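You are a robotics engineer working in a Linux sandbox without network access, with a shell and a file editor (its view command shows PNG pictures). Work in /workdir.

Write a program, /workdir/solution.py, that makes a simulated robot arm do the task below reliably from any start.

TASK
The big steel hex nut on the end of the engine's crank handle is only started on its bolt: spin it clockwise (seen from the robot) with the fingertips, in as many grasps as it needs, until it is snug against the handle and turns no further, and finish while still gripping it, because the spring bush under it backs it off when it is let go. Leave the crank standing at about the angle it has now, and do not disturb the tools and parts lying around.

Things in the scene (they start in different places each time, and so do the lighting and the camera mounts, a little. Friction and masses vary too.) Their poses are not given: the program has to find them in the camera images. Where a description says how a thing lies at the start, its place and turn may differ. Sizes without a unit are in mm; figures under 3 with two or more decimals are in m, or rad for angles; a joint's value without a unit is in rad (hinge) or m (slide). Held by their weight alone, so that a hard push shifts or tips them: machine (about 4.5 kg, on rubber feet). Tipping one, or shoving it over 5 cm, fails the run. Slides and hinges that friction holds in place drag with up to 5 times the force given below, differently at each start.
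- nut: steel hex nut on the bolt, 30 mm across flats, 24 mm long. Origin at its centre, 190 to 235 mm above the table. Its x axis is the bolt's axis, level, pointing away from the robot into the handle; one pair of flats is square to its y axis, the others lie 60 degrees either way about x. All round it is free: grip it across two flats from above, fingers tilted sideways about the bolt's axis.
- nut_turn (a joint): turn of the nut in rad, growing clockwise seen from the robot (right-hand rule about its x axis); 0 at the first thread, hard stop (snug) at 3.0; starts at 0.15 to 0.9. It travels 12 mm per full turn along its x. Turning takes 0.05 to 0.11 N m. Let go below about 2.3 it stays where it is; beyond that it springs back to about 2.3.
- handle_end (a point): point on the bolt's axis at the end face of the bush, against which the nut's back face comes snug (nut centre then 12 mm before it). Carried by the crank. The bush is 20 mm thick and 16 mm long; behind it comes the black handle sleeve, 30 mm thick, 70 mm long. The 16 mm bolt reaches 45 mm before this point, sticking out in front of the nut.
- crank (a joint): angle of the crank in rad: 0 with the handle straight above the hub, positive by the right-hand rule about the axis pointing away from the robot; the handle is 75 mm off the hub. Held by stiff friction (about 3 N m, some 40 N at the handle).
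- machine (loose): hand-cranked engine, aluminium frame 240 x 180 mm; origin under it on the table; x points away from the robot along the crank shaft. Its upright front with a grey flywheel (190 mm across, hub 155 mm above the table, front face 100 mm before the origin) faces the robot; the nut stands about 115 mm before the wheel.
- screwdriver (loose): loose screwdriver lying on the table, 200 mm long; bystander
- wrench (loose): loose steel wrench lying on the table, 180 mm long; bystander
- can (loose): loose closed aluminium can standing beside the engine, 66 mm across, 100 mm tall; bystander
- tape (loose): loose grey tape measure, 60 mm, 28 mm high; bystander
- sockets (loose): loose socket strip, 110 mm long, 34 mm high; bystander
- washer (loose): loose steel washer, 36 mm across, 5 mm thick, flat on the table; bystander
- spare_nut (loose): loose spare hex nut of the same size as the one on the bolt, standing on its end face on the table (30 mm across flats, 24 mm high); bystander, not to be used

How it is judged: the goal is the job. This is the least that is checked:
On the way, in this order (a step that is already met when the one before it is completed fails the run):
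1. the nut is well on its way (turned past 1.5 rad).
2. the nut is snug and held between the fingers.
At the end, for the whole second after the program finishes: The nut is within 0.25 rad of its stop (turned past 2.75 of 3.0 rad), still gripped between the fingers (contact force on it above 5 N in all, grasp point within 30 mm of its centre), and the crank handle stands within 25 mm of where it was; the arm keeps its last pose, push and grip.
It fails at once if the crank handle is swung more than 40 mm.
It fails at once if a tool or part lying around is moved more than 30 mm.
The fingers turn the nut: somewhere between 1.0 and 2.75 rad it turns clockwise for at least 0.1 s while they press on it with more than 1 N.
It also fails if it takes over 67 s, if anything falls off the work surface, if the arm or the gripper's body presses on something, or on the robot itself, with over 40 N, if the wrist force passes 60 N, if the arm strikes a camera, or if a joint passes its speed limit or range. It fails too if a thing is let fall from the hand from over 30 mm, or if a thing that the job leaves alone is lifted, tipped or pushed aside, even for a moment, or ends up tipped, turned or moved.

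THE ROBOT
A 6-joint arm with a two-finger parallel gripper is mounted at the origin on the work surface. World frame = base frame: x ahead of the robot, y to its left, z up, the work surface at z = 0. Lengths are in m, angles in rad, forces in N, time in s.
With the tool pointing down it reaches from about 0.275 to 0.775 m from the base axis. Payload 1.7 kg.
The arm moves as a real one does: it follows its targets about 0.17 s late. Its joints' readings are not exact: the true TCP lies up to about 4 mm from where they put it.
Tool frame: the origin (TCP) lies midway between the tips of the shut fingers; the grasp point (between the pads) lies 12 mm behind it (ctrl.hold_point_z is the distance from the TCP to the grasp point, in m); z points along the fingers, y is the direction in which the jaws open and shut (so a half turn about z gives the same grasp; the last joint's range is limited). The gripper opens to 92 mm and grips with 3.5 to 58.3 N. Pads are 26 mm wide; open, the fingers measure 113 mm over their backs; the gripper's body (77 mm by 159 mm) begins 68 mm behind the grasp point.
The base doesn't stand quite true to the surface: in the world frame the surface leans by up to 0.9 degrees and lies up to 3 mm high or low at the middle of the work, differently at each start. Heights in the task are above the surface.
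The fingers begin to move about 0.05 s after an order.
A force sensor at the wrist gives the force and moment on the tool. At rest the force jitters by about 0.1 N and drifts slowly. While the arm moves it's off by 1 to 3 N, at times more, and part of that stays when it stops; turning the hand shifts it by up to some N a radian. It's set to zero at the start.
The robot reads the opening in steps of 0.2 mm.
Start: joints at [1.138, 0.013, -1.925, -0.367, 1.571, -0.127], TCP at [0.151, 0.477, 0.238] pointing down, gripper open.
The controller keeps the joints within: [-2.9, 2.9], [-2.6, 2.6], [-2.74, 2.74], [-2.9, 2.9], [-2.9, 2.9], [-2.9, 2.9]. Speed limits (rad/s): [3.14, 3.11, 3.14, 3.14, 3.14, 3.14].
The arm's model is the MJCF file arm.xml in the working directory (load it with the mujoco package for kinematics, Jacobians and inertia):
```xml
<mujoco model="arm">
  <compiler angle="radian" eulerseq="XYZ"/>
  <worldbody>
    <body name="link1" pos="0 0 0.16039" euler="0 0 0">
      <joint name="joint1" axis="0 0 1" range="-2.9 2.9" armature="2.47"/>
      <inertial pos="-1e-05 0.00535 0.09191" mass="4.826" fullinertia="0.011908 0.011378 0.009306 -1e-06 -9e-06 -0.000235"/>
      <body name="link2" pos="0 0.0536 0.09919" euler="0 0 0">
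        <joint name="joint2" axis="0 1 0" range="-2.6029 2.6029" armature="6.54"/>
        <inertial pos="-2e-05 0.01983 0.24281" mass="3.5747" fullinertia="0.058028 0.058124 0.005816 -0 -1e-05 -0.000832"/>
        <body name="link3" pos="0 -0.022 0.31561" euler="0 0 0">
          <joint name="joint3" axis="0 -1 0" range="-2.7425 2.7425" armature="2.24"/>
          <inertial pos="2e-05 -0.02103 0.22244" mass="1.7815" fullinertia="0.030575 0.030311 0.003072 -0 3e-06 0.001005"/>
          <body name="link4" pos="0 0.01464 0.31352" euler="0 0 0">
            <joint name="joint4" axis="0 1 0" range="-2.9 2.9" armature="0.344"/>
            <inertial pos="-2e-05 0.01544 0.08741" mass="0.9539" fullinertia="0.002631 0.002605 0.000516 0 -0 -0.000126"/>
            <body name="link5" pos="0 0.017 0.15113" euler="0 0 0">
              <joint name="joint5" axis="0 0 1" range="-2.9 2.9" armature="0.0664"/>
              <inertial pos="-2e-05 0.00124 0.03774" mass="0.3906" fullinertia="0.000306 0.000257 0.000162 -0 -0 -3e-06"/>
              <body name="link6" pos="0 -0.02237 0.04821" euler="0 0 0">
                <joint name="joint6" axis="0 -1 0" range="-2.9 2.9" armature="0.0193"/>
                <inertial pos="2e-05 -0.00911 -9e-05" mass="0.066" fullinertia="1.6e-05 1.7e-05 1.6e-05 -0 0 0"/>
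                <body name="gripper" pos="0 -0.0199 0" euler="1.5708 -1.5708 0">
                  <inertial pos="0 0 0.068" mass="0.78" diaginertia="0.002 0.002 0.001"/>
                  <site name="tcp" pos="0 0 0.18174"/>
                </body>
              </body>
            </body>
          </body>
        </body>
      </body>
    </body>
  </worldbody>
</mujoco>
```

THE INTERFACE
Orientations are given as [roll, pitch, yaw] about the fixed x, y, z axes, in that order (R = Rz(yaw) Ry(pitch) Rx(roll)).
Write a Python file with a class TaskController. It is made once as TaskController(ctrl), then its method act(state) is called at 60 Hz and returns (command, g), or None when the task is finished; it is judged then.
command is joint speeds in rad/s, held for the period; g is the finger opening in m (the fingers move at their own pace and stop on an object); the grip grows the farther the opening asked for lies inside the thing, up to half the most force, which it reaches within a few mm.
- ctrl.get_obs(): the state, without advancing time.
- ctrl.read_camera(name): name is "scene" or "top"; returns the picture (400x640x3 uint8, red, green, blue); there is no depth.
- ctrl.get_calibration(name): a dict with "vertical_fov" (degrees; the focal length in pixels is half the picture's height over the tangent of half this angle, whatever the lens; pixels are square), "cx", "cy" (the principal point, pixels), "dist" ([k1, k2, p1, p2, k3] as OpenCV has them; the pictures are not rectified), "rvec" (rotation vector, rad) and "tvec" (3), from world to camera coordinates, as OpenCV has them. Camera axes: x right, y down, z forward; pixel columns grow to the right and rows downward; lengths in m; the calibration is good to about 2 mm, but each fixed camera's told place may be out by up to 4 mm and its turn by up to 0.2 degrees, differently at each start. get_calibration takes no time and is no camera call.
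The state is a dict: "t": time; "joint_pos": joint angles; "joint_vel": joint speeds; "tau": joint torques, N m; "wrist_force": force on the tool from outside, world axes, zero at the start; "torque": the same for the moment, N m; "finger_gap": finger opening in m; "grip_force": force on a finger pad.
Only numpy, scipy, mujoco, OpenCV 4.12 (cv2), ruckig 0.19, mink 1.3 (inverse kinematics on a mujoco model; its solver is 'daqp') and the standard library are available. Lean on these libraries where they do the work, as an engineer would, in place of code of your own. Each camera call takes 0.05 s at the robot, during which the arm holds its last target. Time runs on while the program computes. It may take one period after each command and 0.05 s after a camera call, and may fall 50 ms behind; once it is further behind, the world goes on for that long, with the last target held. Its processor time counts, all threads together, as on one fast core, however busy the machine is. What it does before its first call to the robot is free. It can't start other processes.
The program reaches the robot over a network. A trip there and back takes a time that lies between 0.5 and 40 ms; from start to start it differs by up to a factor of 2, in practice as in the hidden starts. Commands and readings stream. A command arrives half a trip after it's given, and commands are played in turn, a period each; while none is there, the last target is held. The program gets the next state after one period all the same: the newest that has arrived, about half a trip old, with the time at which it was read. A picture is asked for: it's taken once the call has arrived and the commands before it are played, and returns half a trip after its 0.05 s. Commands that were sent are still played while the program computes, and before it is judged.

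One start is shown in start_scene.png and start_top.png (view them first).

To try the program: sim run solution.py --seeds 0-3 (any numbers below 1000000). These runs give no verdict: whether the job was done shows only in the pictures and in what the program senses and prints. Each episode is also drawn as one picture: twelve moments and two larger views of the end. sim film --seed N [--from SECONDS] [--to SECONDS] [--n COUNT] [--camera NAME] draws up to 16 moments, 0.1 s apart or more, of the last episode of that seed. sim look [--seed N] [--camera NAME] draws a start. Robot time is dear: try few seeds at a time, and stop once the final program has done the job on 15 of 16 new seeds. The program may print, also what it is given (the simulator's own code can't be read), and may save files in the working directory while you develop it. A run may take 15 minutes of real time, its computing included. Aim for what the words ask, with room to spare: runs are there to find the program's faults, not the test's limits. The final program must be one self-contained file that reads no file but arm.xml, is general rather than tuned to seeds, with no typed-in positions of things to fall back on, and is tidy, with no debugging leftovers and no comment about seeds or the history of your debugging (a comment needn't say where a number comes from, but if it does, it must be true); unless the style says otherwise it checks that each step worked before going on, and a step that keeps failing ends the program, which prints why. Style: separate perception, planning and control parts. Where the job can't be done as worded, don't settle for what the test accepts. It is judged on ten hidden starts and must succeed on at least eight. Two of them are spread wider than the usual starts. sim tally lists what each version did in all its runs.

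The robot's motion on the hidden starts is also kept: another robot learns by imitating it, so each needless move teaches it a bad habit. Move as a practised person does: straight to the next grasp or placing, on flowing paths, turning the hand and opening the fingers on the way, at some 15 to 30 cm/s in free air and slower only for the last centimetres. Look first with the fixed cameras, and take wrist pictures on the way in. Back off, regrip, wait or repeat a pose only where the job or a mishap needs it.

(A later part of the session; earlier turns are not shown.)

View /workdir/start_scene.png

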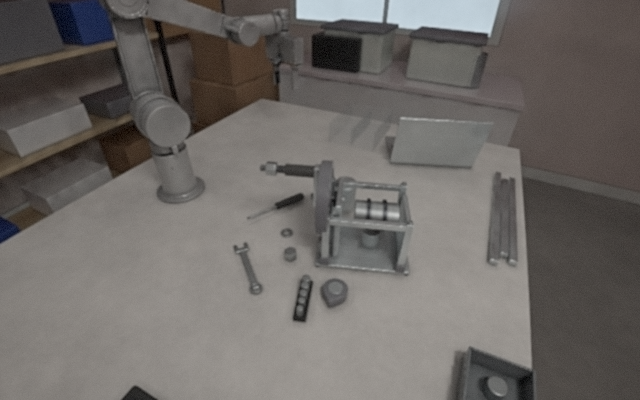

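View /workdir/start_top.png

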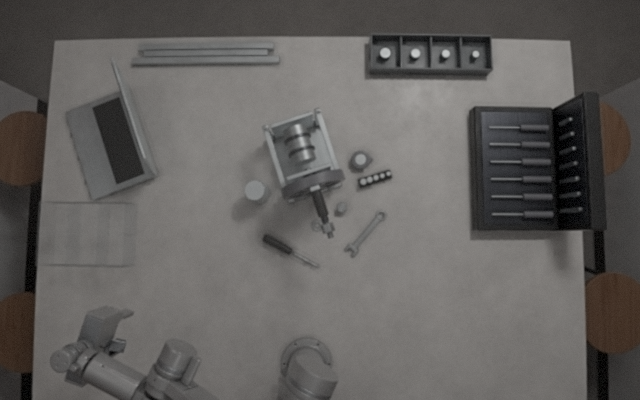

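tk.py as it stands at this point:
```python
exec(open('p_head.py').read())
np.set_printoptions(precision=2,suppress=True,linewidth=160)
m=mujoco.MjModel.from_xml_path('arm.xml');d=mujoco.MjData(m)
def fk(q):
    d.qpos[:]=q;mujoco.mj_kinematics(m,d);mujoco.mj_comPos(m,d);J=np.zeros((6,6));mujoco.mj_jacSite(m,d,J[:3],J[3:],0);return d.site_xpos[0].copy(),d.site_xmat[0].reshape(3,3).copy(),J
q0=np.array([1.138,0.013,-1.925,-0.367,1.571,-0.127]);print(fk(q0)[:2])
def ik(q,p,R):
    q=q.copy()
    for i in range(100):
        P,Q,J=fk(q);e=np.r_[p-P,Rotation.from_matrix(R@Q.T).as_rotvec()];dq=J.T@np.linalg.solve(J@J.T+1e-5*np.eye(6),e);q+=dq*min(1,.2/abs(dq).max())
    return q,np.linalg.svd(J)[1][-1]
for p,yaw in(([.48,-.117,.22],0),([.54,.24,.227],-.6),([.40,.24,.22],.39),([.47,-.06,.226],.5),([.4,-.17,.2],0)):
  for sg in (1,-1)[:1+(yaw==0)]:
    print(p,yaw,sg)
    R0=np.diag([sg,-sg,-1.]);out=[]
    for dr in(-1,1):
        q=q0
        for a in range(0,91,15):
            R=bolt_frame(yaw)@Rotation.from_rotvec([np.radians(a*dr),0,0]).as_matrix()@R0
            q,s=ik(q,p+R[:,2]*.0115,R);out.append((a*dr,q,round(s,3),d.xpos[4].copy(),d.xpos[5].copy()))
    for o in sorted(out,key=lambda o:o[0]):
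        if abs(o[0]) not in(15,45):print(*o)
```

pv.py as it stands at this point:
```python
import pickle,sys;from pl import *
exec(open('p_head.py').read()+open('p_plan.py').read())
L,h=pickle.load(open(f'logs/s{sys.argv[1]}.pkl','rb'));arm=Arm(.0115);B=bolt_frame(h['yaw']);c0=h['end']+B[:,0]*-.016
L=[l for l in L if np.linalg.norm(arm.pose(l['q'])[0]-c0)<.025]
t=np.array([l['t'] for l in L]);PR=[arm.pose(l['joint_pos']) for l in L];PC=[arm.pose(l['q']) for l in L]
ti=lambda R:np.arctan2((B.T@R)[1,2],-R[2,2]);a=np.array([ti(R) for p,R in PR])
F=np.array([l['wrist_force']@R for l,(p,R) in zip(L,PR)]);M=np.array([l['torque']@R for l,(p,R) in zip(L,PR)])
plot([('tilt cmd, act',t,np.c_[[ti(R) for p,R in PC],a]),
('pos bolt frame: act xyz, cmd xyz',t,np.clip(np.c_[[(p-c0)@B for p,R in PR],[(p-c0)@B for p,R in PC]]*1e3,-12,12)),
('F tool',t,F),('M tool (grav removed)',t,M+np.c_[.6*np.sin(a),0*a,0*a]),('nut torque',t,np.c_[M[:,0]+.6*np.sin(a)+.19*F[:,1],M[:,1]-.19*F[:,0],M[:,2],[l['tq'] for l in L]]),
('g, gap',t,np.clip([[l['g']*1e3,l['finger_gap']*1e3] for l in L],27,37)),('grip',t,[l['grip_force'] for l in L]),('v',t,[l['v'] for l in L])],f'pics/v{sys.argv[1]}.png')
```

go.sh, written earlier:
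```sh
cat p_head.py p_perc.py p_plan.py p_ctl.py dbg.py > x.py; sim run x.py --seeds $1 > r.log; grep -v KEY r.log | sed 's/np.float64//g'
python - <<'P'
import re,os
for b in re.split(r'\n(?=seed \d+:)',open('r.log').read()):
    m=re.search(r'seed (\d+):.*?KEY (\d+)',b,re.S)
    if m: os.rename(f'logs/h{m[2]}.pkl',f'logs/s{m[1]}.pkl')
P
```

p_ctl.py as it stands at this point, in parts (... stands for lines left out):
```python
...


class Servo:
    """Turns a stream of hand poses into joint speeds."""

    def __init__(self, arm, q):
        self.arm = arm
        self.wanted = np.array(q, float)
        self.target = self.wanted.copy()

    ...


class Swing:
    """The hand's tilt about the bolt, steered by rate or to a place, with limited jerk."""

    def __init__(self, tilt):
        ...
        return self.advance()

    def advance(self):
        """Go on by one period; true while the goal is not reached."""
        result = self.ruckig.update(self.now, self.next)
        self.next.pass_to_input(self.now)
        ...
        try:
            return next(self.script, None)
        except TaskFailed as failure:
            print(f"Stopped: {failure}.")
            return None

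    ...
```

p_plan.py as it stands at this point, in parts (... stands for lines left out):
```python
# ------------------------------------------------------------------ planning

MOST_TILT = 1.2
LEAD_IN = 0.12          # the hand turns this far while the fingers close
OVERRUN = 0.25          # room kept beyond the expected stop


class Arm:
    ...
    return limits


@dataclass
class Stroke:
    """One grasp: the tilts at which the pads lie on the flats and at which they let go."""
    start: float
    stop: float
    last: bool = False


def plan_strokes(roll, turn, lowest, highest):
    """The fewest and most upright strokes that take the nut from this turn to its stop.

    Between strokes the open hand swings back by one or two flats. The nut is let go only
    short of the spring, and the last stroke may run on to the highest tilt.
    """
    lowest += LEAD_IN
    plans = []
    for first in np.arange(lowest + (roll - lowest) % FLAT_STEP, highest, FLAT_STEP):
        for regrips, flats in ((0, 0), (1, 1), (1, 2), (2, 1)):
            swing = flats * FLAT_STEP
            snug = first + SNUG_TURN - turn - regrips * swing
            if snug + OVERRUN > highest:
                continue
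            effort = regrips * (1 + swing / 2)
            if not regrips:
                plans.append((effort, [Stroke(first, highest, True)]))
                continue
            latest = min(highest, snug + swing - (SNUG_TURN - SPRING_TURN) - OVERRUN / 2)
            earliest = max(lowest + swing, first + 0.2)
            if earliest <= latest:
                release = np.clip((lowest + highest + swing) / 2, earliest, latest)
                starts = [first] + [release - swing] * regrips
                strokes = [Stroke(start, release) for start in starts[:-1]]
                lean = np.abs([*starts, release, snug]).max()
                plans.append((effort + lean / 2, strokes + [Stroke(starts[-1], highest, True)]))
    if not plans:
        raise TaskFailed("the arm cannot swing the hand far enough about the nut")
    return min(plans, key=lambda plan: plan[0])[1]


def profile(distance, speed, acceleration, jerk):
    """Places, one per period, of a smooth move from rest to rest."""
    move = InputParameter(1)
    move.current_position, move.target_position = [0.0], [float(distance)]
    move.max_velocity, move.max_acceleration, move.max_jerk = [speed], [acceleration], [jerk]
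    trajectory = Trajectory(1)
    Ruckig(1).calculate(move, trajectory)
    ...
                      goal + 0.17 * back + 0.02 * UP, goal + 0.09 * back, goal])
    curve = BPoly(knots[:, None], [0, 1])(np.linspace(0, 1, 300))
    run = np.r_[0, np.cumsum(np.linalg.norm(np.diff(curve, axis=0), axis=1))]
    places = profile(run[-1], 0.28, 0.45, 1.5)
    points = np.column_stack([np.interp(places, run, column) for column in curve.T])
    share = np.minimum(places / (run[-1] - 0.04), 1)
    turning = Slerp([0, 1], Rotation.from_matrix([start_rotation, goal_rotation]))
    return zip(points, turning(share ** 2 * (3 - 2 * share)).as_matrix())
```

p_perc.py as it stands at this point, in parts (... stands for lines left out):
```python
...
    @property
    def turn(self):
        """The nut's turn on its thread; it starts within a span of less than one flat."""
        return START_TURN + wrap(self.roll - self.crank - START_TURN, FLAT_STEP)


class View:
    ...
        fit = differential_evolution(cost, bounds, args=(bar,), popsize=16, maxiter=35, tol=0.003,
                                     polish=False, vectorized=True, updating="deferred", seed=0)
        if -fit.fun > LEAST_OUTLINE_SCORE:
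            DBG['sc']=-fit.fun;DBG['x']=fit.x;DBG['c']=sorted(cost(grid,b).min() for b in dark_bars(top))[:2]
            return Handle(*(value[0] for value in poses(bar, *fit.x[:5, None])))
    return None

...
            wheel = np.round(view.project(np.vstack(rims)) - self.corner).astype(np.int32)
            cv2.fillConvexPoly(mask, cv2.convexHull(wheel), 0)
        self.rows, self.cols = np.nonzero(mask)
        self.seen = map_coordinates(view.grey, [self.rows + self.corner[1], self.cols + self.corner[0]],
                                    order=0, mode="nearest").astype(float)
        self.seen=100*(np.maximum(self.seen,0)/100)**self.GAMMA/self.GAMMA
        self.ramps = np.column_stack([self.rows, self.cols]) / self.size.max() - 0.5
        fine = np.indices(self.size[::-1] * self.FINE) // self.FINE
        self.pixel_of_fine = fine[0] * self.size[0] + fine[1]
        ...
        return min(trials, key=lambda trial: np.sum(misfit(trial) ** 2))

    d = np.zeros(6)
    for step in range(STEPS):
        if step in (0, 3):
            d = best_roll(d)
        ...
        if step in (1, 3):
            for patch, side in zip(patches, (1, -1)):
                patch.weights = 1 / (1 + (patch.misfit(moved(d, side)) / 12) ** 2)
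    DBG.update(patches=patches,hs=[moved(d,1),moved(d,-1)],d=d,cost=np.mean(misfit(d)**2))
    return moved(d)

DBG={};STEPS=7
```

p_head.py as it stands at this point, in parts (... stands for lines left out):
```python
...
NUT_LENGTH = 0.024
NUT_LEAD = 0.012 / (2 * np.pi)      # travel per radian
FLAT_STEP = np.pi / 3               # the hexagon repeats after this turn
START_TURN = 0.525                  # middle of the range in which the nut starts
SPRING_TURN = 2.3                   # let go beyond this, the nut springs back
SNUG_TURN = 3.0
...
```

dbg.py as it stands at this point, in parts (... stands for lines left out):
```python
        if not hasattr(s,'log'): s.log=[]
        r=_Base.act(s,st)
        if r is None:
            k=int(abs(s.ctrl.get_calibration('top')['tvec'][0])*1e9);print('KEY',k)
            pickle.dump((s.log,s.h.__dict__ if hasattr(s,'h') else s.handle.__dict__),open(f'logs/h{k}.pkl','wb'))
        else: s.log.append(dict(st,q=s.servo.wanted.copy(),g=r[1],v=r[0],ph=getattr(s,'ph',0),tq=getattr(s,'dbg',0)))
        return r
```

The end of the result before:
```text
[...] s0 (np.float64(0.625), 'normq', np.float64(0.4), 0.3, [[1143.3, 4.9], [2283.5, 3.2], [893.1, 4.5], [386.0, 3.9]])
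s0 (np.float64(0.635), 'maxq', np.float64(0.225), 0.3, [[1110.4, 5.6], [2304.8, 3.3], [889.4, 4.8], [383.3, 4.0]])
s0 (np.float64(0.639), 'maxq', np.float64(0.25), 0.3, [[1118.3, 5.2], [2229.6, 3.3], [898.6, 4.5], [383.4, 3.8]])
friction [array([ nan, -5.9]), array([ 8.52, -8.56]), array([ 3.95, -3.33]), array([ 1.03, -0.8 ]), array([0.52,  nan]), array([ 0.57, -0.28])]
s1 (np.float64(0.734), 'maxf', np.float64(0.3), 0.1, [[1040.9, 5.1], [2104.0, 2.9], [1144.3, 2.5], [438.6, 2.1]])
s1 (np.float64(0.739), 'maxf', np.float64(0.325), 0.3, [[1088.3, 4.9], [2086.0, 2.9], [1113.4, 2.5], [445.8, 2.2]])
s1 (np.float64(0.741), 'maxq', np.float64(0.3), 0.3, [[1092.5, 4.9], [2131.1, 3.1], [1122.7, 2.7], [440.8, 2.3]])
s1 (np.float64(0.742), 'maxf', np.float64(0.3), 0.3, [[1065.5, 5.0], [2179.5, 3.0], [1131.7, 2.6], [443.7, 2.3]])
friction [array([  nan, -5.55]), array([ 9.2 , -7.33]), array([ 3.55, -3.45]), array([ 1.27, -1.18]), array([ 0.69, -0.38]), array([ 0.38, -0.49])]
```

```bash
cd /workdir; cat > p_ctl.py <<'E'
# ------------------------------------------------------------------- control

# The servos, as measured on the arm.
SERVO_LAG = 0.12            # the part of their lateness that leading the targets removes
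INTEGRAL_RATE = 4.0         # 1/s; their integral action fades out between these joint speeds:
INTEGRAL_FADE = (0.15, 0.45)
TAKE_UP = np.array([2.6, 2.7, 2.2, 1.7, 0.8, 1.0]) * 1e-3   # a little under friction / stiffness
MOST_JOINT_SPEED = 2.2

# The wrist sensor, as measured on the arm.
SENSOR_LEVER = 0.19         # from the sensor to the grasp point
HAND_MOMENT = 0.6           # N m, of the hand's weight when it lies level

REACH_GAP, SWING_GAP, GRIP_GAP = 0.056, 0.046, 0.024
CREEP_RATE, FEEL_RATE, TURN_RATE, BACK_RATE = 0.1, 0.25, 0.7, 1.3
YIELD_GAIN = np.array([0.3, 0.9, 0.3]) * 1e-3   # m/s per N along the hand's axes
SNUG_TORQUE = 0.55          # N m more than turning takes
BUMP_FORCE, MOST_FORCE = 15.0, 35.0
LEAST_TRAVEL = 1.6          # a nut that stops after less is jammed, not snug
MOST_LOOKS, MOST_GRASPS = 3, 6


class Servo:
    """Turns a stream of hand poses into joint speeds.

    It leads the servos' lag and takes up the joints' friction whenever one reverses;
    otherwise the hand strays by millimetres, enough to rock the engine.
    """

    def __init__(self, arm, q):
        self.arm = arm
        self.wanted = np.array(q, float)
        self.led = self.wanted.copy()
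        self.target = self.wanted.copy()
        self.heading = np.zeros(6)
        self.take_up = np.zeros(6)

    def towards(self, point, rotation):
        wanted, _ = self.arm.solve(self.wanted, point, rotation)
        rates = (wanted - self.wanted) / DT
        led = wanted + SERVO_LAG * rates
        heading = np.clip(self.heading + np.clip((led - self.led) / 3e-4, -0.5, 0.5), -1, 1)
        absorbed = INTEGRAL_RATE * DT * np.interp(np.abs(rates).max(), INTEGRAL_FADE, [1, 0])
        self.take_up += TAKE_UP * (heading - self.heading) - absorbed * self.take_up
        speeds = (led + self.take_up - self.target) / DT
        speeds /= max(1.0, np.abs(speeds).max() / MOST_JOINT_SPEED)
        self.wanted, self.led, self.heading = wanted, led, heading
        self.target += speeds * DT
        return speeds


class Swing:
    """The hand's tilt about the bolt, steered by rate or to a place, with limited jerk."""

    def __init__(self, tilt):
        self.ruckig, self.now, self.next = Ruckig(1, DT), InputParameter(1), OutputParameter(1)
        self.now.current_position = [tilt]
        self.now.max_acceleration, self.now.max_jerk = [2.5], [12.0]

    @property
    def tilt(self):
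        return self.now.current_position[0]

    @property
    def rate(self):
        return self.now.current_velocity[0]

    def at_rate(self, rate):
        self.now.control_interface = ControlInterface.Velocity
        self.now.target_velocity = [rate]
        return self.advance()

    def to(self, tilt, top_rate, end_rate=0.0):
        self.now.control_interface = ControlInterface.Position
        self.now.target_position, self.now.target_velocity = [tilt], [end_rate]
        self.now.max_velocity = [top_rate]
        return self.advance()

    def advance(self):
        """Go on by one period; true while the goal is not reached."""
        result = self.ruckig.update(self.now, self.next)
        self.next.pass_to_input(self.now)
        return result == Result.Working


class Senses:
    """What the latest states tell about the hand and the load on it."""

    def __init__(self, arm):
        self.arm = arm
        self.loads = deque(maxlen=10)
        self.zero = np.zeros(4)

    def update(self, state):
        self.q = np.asarray(state["joint_pos"])
        self.gap, self.grip = state["finger_gap"], state["grip_force"]
        self.point, self.rotation = self.arm.pose(self.q)
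        force = np.asarray(state["wrist_force"])
        bolt, jaws = self.rotation[:, 0], self.rotation[:, 1]
        resisting = HAND_MOMENT * jaws[2] - bolt @ state["torque"] - SENSOR_LEVER * jaws @ force
        self.loads.append(np.r_[force, resisting])

    def tare(self):
        self.zero = np.mean(self.loads, axis=0)

    def load(self, periods):
        return np.mean(list(self.loads)[-periods:], axis=0) - self.zero

    @property
    def force(self):
        """Force on the fingers, along the hand's axes."""
        return self.load(2)[:3] @ self.rotation

    @property
    def torque(self):
        """Torque with which the nut resists a clockwise turn."""
        return self.load(4)[3]


class Hand:
    """The hand's moves at the nut. Each is a generator of commands, one per period."""

    def __init__(self, servo, senses, centre, yaw, tilt):
        self.servo, self.senses, self.yaw = servo, senses, yaw
        self.axis = bolt_frame(yaw)[:, 0]
        self.point, self.swing, self.gap = centre, Swing(tilt), REACH_GAP
        self.finder = CentreFinder(centre)

    @property
    def rotation(self):
        return hand_rotation(self.yaw, self.swing.tilt)

    def command(self):
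        return self.servo.towards(self.point, self.rotation), self.gap

    def comply(self, sidestep=0.0):
        """One period of following the nut along its thread, yielding to the force."""
        force = self.senses.force
        if np.linalg.norm(force) > MOST_FORCE:
            raise TaskFailed("the force on the fingers grew too great")
        velocity = YIELD_GAIN * (force - np.clip(force, -0.6, 0.6)) + [0, sidestep, 0]
        self.point = self.point + DT * (self.rotation @ velocity
                                        + self.axis * NUT_LEAD * self.swing.rate)
        return self.command()

    def reach(self, start):
        """Bring the open fingers round the nut; false if they meet something on the way."""
        self.senses.tare()
        for pose in approach_path(*start, self.point, self.rotation):
            if np.linalg.norm(self.senses.force) > BUMP_FORCE:
                return False
            yield self.servo.towards(*pose), self.gap
        return True

    def withdraw(self, goal):
        self.gap = REACH_GAP
        here = self.servo.arm.pose(self.servo.wanted)
        for pose in approach_path(*goal, *here)[::-1] + [goal] * 12:
            yield self.servo.towards(*pose), self.gap

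    def grip(self):
        """Close on the nut while starting to turn; true if something of its size is held.

        The hand steps towards whichever finger touches first, so that this finger rests.
        """
        senses = self.senses
        senses.tare()
        while self.gap > GRIP_GAP and senses.grip - abs(senses.force[1]) / 2 < 8.0:
            push = senses.force[1]
            closing = (np.interp(self.gap, [0.031, 0.036], [0.008, 0.022])
                       * np.interp(abs(push), [3.0, 8.0], [1.0, 0.2]))
            self.gap -= closing * DT
            self.swing.at_rate(CREEP_RATE)
            yield self.comply(closing / 2 * np.clip(push / 3.0, -1, 1) * (abs(push) > 1.0))
        self.gap = GRIP_GAP
        return self.holding(8.0)

    def holding(self, least_grip):
        return self.senses.grip >= least_grip and 0.0275 < self.senses.gap < 0.037

    def turn(self, stop, expected):
        """Turn the nut up to the tilt `stop`, slowly from shortly before the tilt at which
        it is expected to come snug; true if it turns no further and is held there."""
        senses, swing = self.senses, self.swing
        tilts, torques, narrowest = [], [], senses.gap
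        while True:
            if swing.tilt > expected - 0.35 and stop - swing.tilt > 0.06:
                swing.at_rate(FEEL_RATE)
            elif not swing.to(stop, max(swing.rate, 0.01) if swing.tilt > expected - 0.35 else TURN_RATE):
                return False
            yield self.comply()
            if not self.holding(3.0):
                raise TaskFailed("the nut slipped out of the fingers")
            self.finder.add(senses.point, senses.rotation[:, 1])

            # The sensor drifts as the hand turns, so compare with the torque a little earlier.
            tilts.append(swing.tilt)
            torques.append(senses.torque)
            earlier = torques[slice(*np.searchsorted(tilts, swing.tilt - np.array([0.55, 0.15])))]
            running = np.median(earlier) if earlier else 0.0
            narrowest = min(narrowest, senses.gap)
            pried = senses.gap - narrowest > 0.0012
            if senses.torque - running > SNUG_TORQUE or pried:
                if (yield from self.stays_stopped(running)):
                    return True
                narrowest = senses.gap

    def stays_stopped(self, running):
        """Halt and let the forces settle; true if the nut goes on resisting."""
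        while self.swing.at_rate(0.0):
            yield self.comply()
        for _ in range(15):
            yield self.comply()
        return self.holding(10.0) and self.senses.load(10)[3] - running > 0.6 * SNUG_TORQUE

    def swing_back(self, tilt):
        """Let go and swing the open fingers back round the nut's centre to the given tilt."""
        start, start_tilt = self.point, self.swing.tilt
        shift = self.finder.centre() - start
        shift -= self.axis * (shift @ self.axis)
        while self.swing.to(tilt, BACK_RATE, CREEP_RATE):
            self.point = start + shift * ease((start_tilt - self.swing.tilt) / 0.5)
            self.gap = SWING_GAP - 0.005 * ease(1 - (self.swing.tilt - tilt) / 0.3)
            yield self.command()


class TaskController:
    def __init__(self, ctrl):
        self.ctrl = ctrl
        self.arm = Arm(ctrl.hold_point_z)
        self.senses = Senses(self.arm)
        self.script = self.job()

    def act(self, state):
        self.senses.update(state)
        try:
            return next(self.script, None)
        except TaskFailed as failure:
            print(f"Stopped: {failure}.")
            return None

    def job(self):
        self.servo = Servo(self.arm, self.senses.q)
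        home = self.arm.pose(self.senses.q)
        for _ in range(MOST_LOOKS):
            self.handle = handle = find_handle(self.ctrl)
            if handle is None:
                continue
            tilts = tilt_range(self.arm, self.servo.wanted, handle.nut, handle.yaw)
            strokes = plan_strokes(handle.roll, handle.turn, *tilts)
            hand = Hand(self.servo, self.senses, handle.nut, handle.yaw, strokes[0].start - LEAD_IN)
            if (yield from hand.reach(home)) and (yield from hand.grip()):
                yield from self.tighten(hand, strokes, handle.turn, tilts)
                return
            yield from hand.withdraw(home)
        raise TaskFailed("the nut could not be found and gripped")

    def tighten(self, hand, strokes, turn, tilts):
        """Carry out the strokes, the first of which is already gripped, until the nut is snug."""
        travel = 0.0
        for grasp in range(MOST_GRASPS):
            stroke = strokes.pop(0)
            if grasp:
                yield from hand.swing_back(stroke.start - LEAD_IN)
                if not (yield from hand.grip()):
                    raise TaskFailed("the fingers missed the nut when gripping it again")
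            snug = yield from hand.turn(stroke.stop, stroke.start + SNUG_TURN - turn)
            turn += hand.swing.tilt - stroke.start
            travel += hand.swing.tilt - stroke.start
            print('stroke',stroke,'turn %.2f travel %.2f'%(turn,travel),'gap',self.senses.gap,(hand.finder.centre()-self.handle.nut)@self.handle.frame*1e3)#DBG
            if snug and travel < LEAST_TRAVEL:
                raise TaskFailed("the nut jams long before its stop")
            if snug:
                print(f"The nut is snug and held, after {travel:.2f} rad in {grasp + 1} grasps.")
                return
            if not strokes:
                # No stop where it was due: the nut is a flat further back than was thought.
                held = min(turn - FLAT_STEP, SNUG_TURN)
                turn = min(held, SPRING_TURN)
                strokes = plan_strokes(hand.swing.tilt - (held - turn), turn, *tilts)
        raise TaskFailed("the nut keeps turning without coming snug")
E
python - <<'E'
s=open('p_plan.py').read()
a=s.index("@dataclass\nclass Stroke");b=s.index("def profile")
s=s[:a]+'''@dataclass
class Stroke:
    """One grasp: the tilts at which the pads take hold of the nut and at which they let go."""
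    start: float
    stop: float


def stroke_options(roll, turn, lowest, highest):
    """Ways to take the nut from this turn to its stop, as (effort, strokes).

    Between strokes the open hand swings back by one or two flats. The nut is let go only
    short of the spring, and the last stroke may run on to the highest tilt.
    """
    for first in np.arange(lowest + (roll - lowest) % FLAT_STEP, highest, FLAT_STEP):
        for regrips, flats in ((0, 0), (1, 1), (1, 2), (2, 1)):
            swing = flats * FLAT_STEP
            snug = first + SNUG_TURN - turn - regrips * swing
            latest = min(highest, snug + swing - (SNUG_TURN - SPRING_TURN) - SPRING_MARGIN)
            earliest = max(lowest + swing, first + 0.3)
            if snug + OVERRUN > highest or (regrips and earliest > latest):
                continue
            release = np.clip((lowest + highest + swing) / 2, earliest, latest)
            starts = [first] + [release - swing] * regrips
            stops = [release] * regrips + [highest]
            lean = np.abs([*starts, *stops[:-1], snug]).max()
            yield regrips * (1 + swing / 2) + lean / 2, list(map(Stroke, starts, stops))


def plan_strokes(roll, turn, lowest, highest):
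    """The fewest and most upright strokes. Only where the arm's range leaves no other way
    do the pads sit askew on the flats, and then as little as will do."""
    for askew in sorted(np.linspace(-0.5, 0.5, 21), key=abs):
        options = list(stroke_options(roll + askew, turn, lowest + LEAD_IN, highest))
        if options:
            return min(options, key=lambda option: option[0])[1]
    raise TaskFailed("the arm cannot swing the hand far enough about the nut")


def ease(share):
    share = np.clip(share, 0, 1)
    return share ** 2 * (3 - 2 * share)


'''+s[b:]
s=s.replace('''    share = np.minimum(places / (run[-1] - 0.04), 1)
''','').replace("return zip(points, turning(share ** 2 * (3 - 2 * share)).as_matrix())","return list(zip(points, turning(ease(places / (run[-1] - 0.04))).as_matrix()))")
s=s.replace("0.28, 0.45, 1.5","0.28, 0.5, 2.5").replace("LEAD_IN = 0.12 ","LEAD_IN = 0.1  ").replace("OVERRUN = 0.25          # room kept beyond the expected stop\n","OVERRUN = 0.2           # room kept beyond the expected stop\nSPRING_MARGIN = 0.1     # the nut is let go at least this far short of the spring\n")
open('p_plan.py','w').write(s)

s=open('p_perc.py').read()
s=s.replace("            DBG['sc']=-fit.fun;DBG['x']=fit.x;DBG['c']=sorted(cost(grid,b).min() for b in dark_bars(top))[:2]\n","            DBG['sc']=-fit.fun;DBG['x']=fit.x;DBG['c']=[0]#DBG\n")
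s=s.replace("        self.seen=100*(np.maximum(self.seen,0)/100)**self.GAMMA/self.GAMMA\n","").replace("    GAMMA=2.2\n","    GAMMA = 2.2     # undone, so that the blur mixes amounts of light\n")
s=s.replace('''        self.seen = map_coordinates(view.grey, [self.rows + self.corner[1], self.cols + self.corner[0]],
                                    order=0, mode="nearest").astype(float)
''','''        grey = map_coordinates(view.grey, [self.rows + self.corner[1], self.cols + self.corner[0]],
                               order=0, mode="nearest").clip(0).astype(float)
        self.seen = (grey / 100) ** self.GAMMA * 100 / self.GAMMA
''')
s=s.replace("range(STEPS)","range(7)").replace("cost=np.mean(misfit(d)**2))\n","cost=0,g=guess)#DBG\n").replace("DBG={};STEPS=7\n\n",'''
def find_handle(ctrl):
    """Look with both cameras; None if the handle is not seen."""
    views = [View([ctrl.read_camera(name) for _ in range(2)], ctrl.get_calibration(name))
             for name in ("top", "scene")]
    guess = locate_handle(*views)
    return None if guess is None else refine_handle(views, guess)


class CentreFinder:
    """The nut's centre by touch: while gripped, it lies in the plane midway between the pads."""

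    def __init__(self, seen):
        self.normal = 0.1 * np.eye(3)
        self.sum = self.normal @ seen

    def add(self, grasp_point, jaw_direction):
        plane = np.outer(jaw_direction, jaw_direction)
        self.normal += plane
        self.sum += plane @ grasp_point

    def centre(self):
        return np.linalg.solve(self.normal, self.sum)

DBG={}#DBG

''')
s=s.replace('''        return START_TURN + wrap(self.roll - self.crank - START_TURN, FLAT_STEP)
''','''        return np.clip(START_TURN + wrap(self.roll - self.crank - START_TURN, FLAT_STEP), *START_SPAN)

    @property
    def nut(self):
        return self.end + self.frame[:, 0] * nut_offset(self.turn)
''')
open('p_perc.py','w').write(s)
s=open('p_head.py').read()
s=s.replace("START_TURN = 0.525                  # middle of the range in which the nut starts","START_SPAN = (0.15, 0.9)            # the nut's turn at the start\nSTART_TURN = np.mean(START_SPAN)")
open('p_head.py','w').write(s)
s=open('dbg.py').read()
s=s.replace("print('KEY',k)","h=s.handle;print('H',h.end.round(3),'yaw %.3f coarse %.3f crank %.2f roll %.2f raw turn %.2f score %.2f'%(h.yaw,DBG['g'].yaw,h.crank,h.roll,(h.roll-h.crank)%FLAT_STEP,DBG['sc']));print('KEY',k)").replace("getattr(s,'dbg',0)","-s.senses.torque")
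open('dbg.py','w').write(s)
E
cat > tk.py <<'E'
exec(open('p_head.py').read()+open('p_plan.py').read())
from collections import Counter
arm=Arm(.0115);q0=np.array([1.138,0.013,-1.925,-0.367,1.571,-0.127]);r=np.random.default_rng(0);C=Counter();vm=[]
for i in range(400):
    p=np.array([r.uniform(.36,.6),r.uniform(-.22,.28),r.uniform(.19,.235)]);yaw=r.uniform(-.7,.7);roll=r.uniform(0,1.047);turn=r.uniform(.15,.9)
    try:
        lo,hi=tilt_range(arm,q0,p,yaw);S=plan_strokes(roll,turn,lo,hi)
    except TaskFailed as e: print(p.round(2),round(yaw,2),lo,hi,e);continue
    ask=round(abs(wrap(S[0].start-roll,FLAT_STEP)),1);C[len(S),ask]+=1
    if ask>.25:print(p.round(2),round(yaw,2),round(lo,2),round(hi,2),ask)
    if i%3==0:
        q=q0;v=0;bad=0;cl=9
        for P,R in approach_path(*arm.pose(q0),p,hand_rotation(yaw,S[0].start-LEAD_IN)):
            n,e=arm.solve(q,P,R);v=max(v,abs(n-q).max()*60);q=n;bad+=(not arm.comfortable(q))
            u=(P-p)@bolt_frame(yaw)
            if np.hypot(u[1],u[2])<.25: cl=min(cl,.115-u[0])
        vm.append(v)
        if bad or v>1.9 or cl<.09: print('path',p.round(2),round(yaw,2),round(S[0].start,2),round(v,2),bad,round(cl,3))
print(sorted(C.items()),np.percentile(vm,[50,90,100]))
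E
python tk.py; bash go.sh 0-1; python pv.py 0; python pv.py 1
```

View /workdir/pics/v0.png

View /workdir/pics/v1.png

```text
path [ 0.44 -0.14  0.21] 0.41 -0.81 2.26 102 0.115
[0.37 0.15 0.22] -0.66 -1.2 0.05 0.3
[ 0.36 -0.04  0.19] 0.21 -1.2 1.2 the nut is out of the arm's reach
path [0.48 0.27 0.22] -0.27 -0.76 6.65 29 0.115
[0.38 0.07 0.2 ] 0.43 -1.2 1.2 the nut is out of the arm's reach
path [0.49 0.19 0.23] -0.21 -0.87 1.54 2 0.115
path [0.53 0.1  0.22] -0.6 -0.79 6.57 32 0.115
path [0.56 0.07 0.21] -0.34 -0.97 1.69 28 0.115
[ 0.38 -0.22  0.2 ] 0.69 -0.29 1.2 0.3
[0.36 0.02 0.2 ] 0.66 -1.2 1.2 the nut is out of the arm's reach
path [ 0.39 -0.21  0.21] 0.37 0.44 1.03 90 0.108
[0.38 0.07 0.22] 0.41 -1.2 1.2 the nut is out of the arm's reach
[ 0.38 -0.06  0.23] -0.04 -1.2 1.2 the nut is out of the arm's reach
[0.36 0.14 0.22] 0.22 -1.2 1.2 the nut is out of the arm's reach
[ 0.39 -0.01  0.22] -0.17 -1.2 0.096 the nut is out of the arm's reach
path [0.43 0.25 0.19] -0.44 -0.79 1.87 7 0.115
path [ 0.44 -0.03  0.21] -0.04 -0.19 0.88 10 0.115
[ 0.4  -0.18  0.22] 0.5 -0.29 1.2 0.4
path [ 0.4  -0.18  0.22] 0.5 0.58 1.02 75 0.077
[0.39 0.09 0.2 ] -0.16 -1.2 0.14 0.4
path [ 0.47 -0.06  0.22] 0.48 -0.71 1.68 52 0.115
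[ 0.38 -0.1   0.23] 0.48 0.0 1.2 0.4
path [ 0.4  -0.07  0.22] 0.29 0.71 1.07 66 0.115
[ 0.38 -0.03  0.2 ] -0.17 -1.2 1.1520000000000001 the nut is out of the arm's reach
[ 0.37 -0.09  0.19] -0.64 -1.1520000000000001 1.2 the nut is out of the arm's reach
path [ 0.39 -0.16  0.21] 0.1 -0.5 1.4 127 0.115
path [ 0.5  -0.15  0.21] 0.5 -0.51 1.13 74 0.115
path [0.4  0.03 0.21] 0.46 0.49 0.92 44 0.115
[ 0.42 -0.04  0.23] -0.7 -1.2 0.34 0.3
[0.36 0.04 0.21] 0.54 -0.96 0.96 the nut is out of the arm's reach
[ 0.37 -0.11  0.19] -0.49 -1.2 1.2 the nut is out of the arm's reach
path [ 0.49 -0.21  0.2 ] -0.07 -0.5 0.91 39 0.115
[0.39 0.02 0.22] 0.6 -1.2 0.8160000000000001 the nut is out of the arm's reach
[0.37 0.11 0.23] -0.61 -1.008 1.1520000000000001 the nut is out of the arm's reach
path [ 0.57 -0.21  0.2 ] 0.67 -0.44 0.9 73 0.093
[ 0.36 -0.02  0.21] 0.05 -0.8160000000000001 0.672 the nut is out of the arm's reach
path [ 0.39 -0.12  0.19] 0.26 -0.01 0.98 101 0.115
path [ 0.56 -0.18  0.23] 0.41 -0.4 0.76 42 0.115
[0.37 0.11 0.19] -0.63 -1.1520000000000001 1.2 the nut is out of the arm's reach
path [ 0.39 -0.03  0.21] 0.21 0.35 0.95 79 0.115
path [0.56 0.02 0.23] -0.47 -0.89 1.68 28 0.115
path [ 0.39 -0.2   0.21] -0.35 -0.38 0.99 85 0.115
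[ 0.39 -0.11  0.23] 0.39 -0.096 1.2 the arm cannot swing the hand far enough about the nut
path [ 0.5  -0.16  0.2 ] 0.41 -0.65 1.32 76 0.115
[0.36 0.16 0.22] 0.63 -0.19 1.2 0.4
[ 0.39 -0.01  0.21] 0.0 -0.192 1.2 the nut is out of the arm's reach
[0.37 0.06 0.19] -0.1 -1.2 1.2 the nut is out of the arm's reach
[0.38 0.07 0.19] 0.32 -1.2 1.2 the nut is out of the arm's reach
path [ 0.41 -0.19  0.23] 0.66 0.33 0.93 83 0.044
path [ 0.47 -0.22  0.19] 0.25 -0.32 0.94 91 0.115
[ 0.38 -0.09  0.19] 0.58 0.0 1.2 0.4
path [ 0.38 -0.09  0.19] 0.58 0.41 0.96 75 0.069
[ 0.38 -0.06  0.23] -0.62 -1.2 1.1520000000000001 the nut is out of the arm's reach
[0.41 0.02 0.2 ] 0.54 -0.29 1.2 0.3
[ 0.38 -0.05  0.2 ] 0.34 -1.104 1.2 the nut is out of the arm's reach
path [ 0.57 -0.05  0.22] -0.52 -0.99 2.06 35 0.115
[ 0.37 -0.03  0.23] -0.51 -1.2 1.2 the nut is out of the arm's reach
[0.39 0.06 0.2 ] -0.29 -1.2 0.0 0.4
path [0.47 0.14 0.23] -0.67 -0.96 7.7 44 0.115
[ 0.37 -0.01  0.22] 0.56 -1.1520000000000001 1.2 the nut is out of the arm's reach
path [ 0.43 -0.13  0.22] 0.43 -0.74 2.11 107 0.115
[ 0.38 -0.07  0.2 ] 0.06 -1.056 1.2 the nut is out of the arm's reach
[ 0.36 -0.01  0.2 ] 0.13 -1.2 1.2 the nut is out of the arm's reach
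path [ 0.39 -0.2   0.22] -0.42 -0.67 1.06 28 0.115
[0.38 0.09 0.23] -0.19 -1.2 1.1520000000000001 the nut is out of the arm's reach
path [ 0.45 -0.04  0.23] 0.5 -0.13 0.92 59 0.115
[ 0.36 -0.    0.23] -0.57 -1.1520000000000001 1.2 the nut is out of the arm's reach
path [0.58 0.1  0.23] -0.18 -1.05 12.46 44 0.115
[ 0.38 -0.07  0.21] -0.17 -1.008 0.8160000000000001 the nut is out of the arm's reach
[((2, np.float64(0.0)), 283), ((2, np.float64(0.1)), 10), ((3, np.float64(0.0)), 40), ((3, np.float64(0.1)), 15), ((3, np.float64(0.2)), 14), ((3, np.float64(0.3)), 4), ((3, np.float64(0.4)), 6)] [ 0.92344797  1.67986976 12.45571845]
seed 0: ran (13.92 s, 0.42 s of it while the program computed)
  peaks (forces smoothed over 0.04 s; joint_speed as a share of its limit): {'wrist_N': 10.61, 'joint_speed': 0.41}
  printed:
    stroke Stroke(start=(-0.5568861756175689), stop=(0.5735987755982989)) turn 2.03 travel 1.13 gap 0.030595 [-0.01483229  0.7514951  -2.6164604 ]
    stroke Stroke(start=(-0.47359877559829877), stop=(1.2)) turn 3.07 travel 2.17 gap 0.030384 [-0.04469842  0.78624516 -2.64518755]
    The nut is snug and held, after 2.17 rad in 2 grasps.
    H [ 0.497 -0.117  0.222] yaw -0.032 coarse 0.026 crank 0.63 roll 0.49 raw turn 0.91 score 2.93
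seed 1: ran (14.12 s, 0.46 s of it while the program computed)
  peaks (forces smoothed over 0.04 s; joint_speed as a share of its limit): {'wrist_N': 9.65, 'joint_speed': 0.42}
  printed:
    stroke Stroke(start=(-1.0031062059912488), stop=(0.5735987755982989)) turn 2.09 travel 1.58 gap 0.029962000000000003 [-0.01595983 -4.19089291  6.43779874]
    stroke Stroke(start=(-0.47359877559829877), stop=(1.2)) turn 3.17 travel 2.66 gap 0.029962000000000003 [-0.0211039  -4.21018161  6.42410999]
    The nut is snug and held, after 2.66 rad in 2 grasps.
    H [0.456 0.188 0.22 ] yaw 0.386 coarse 0.386 crank -0.47 roll 0.04 raw turn 0.52 score 2.90
seed 0 drawn, picture: /workdir/pics/film_28_0.png
seed 1 drawn, picture: /workdir/pics/film_28_1.png
2 run
```

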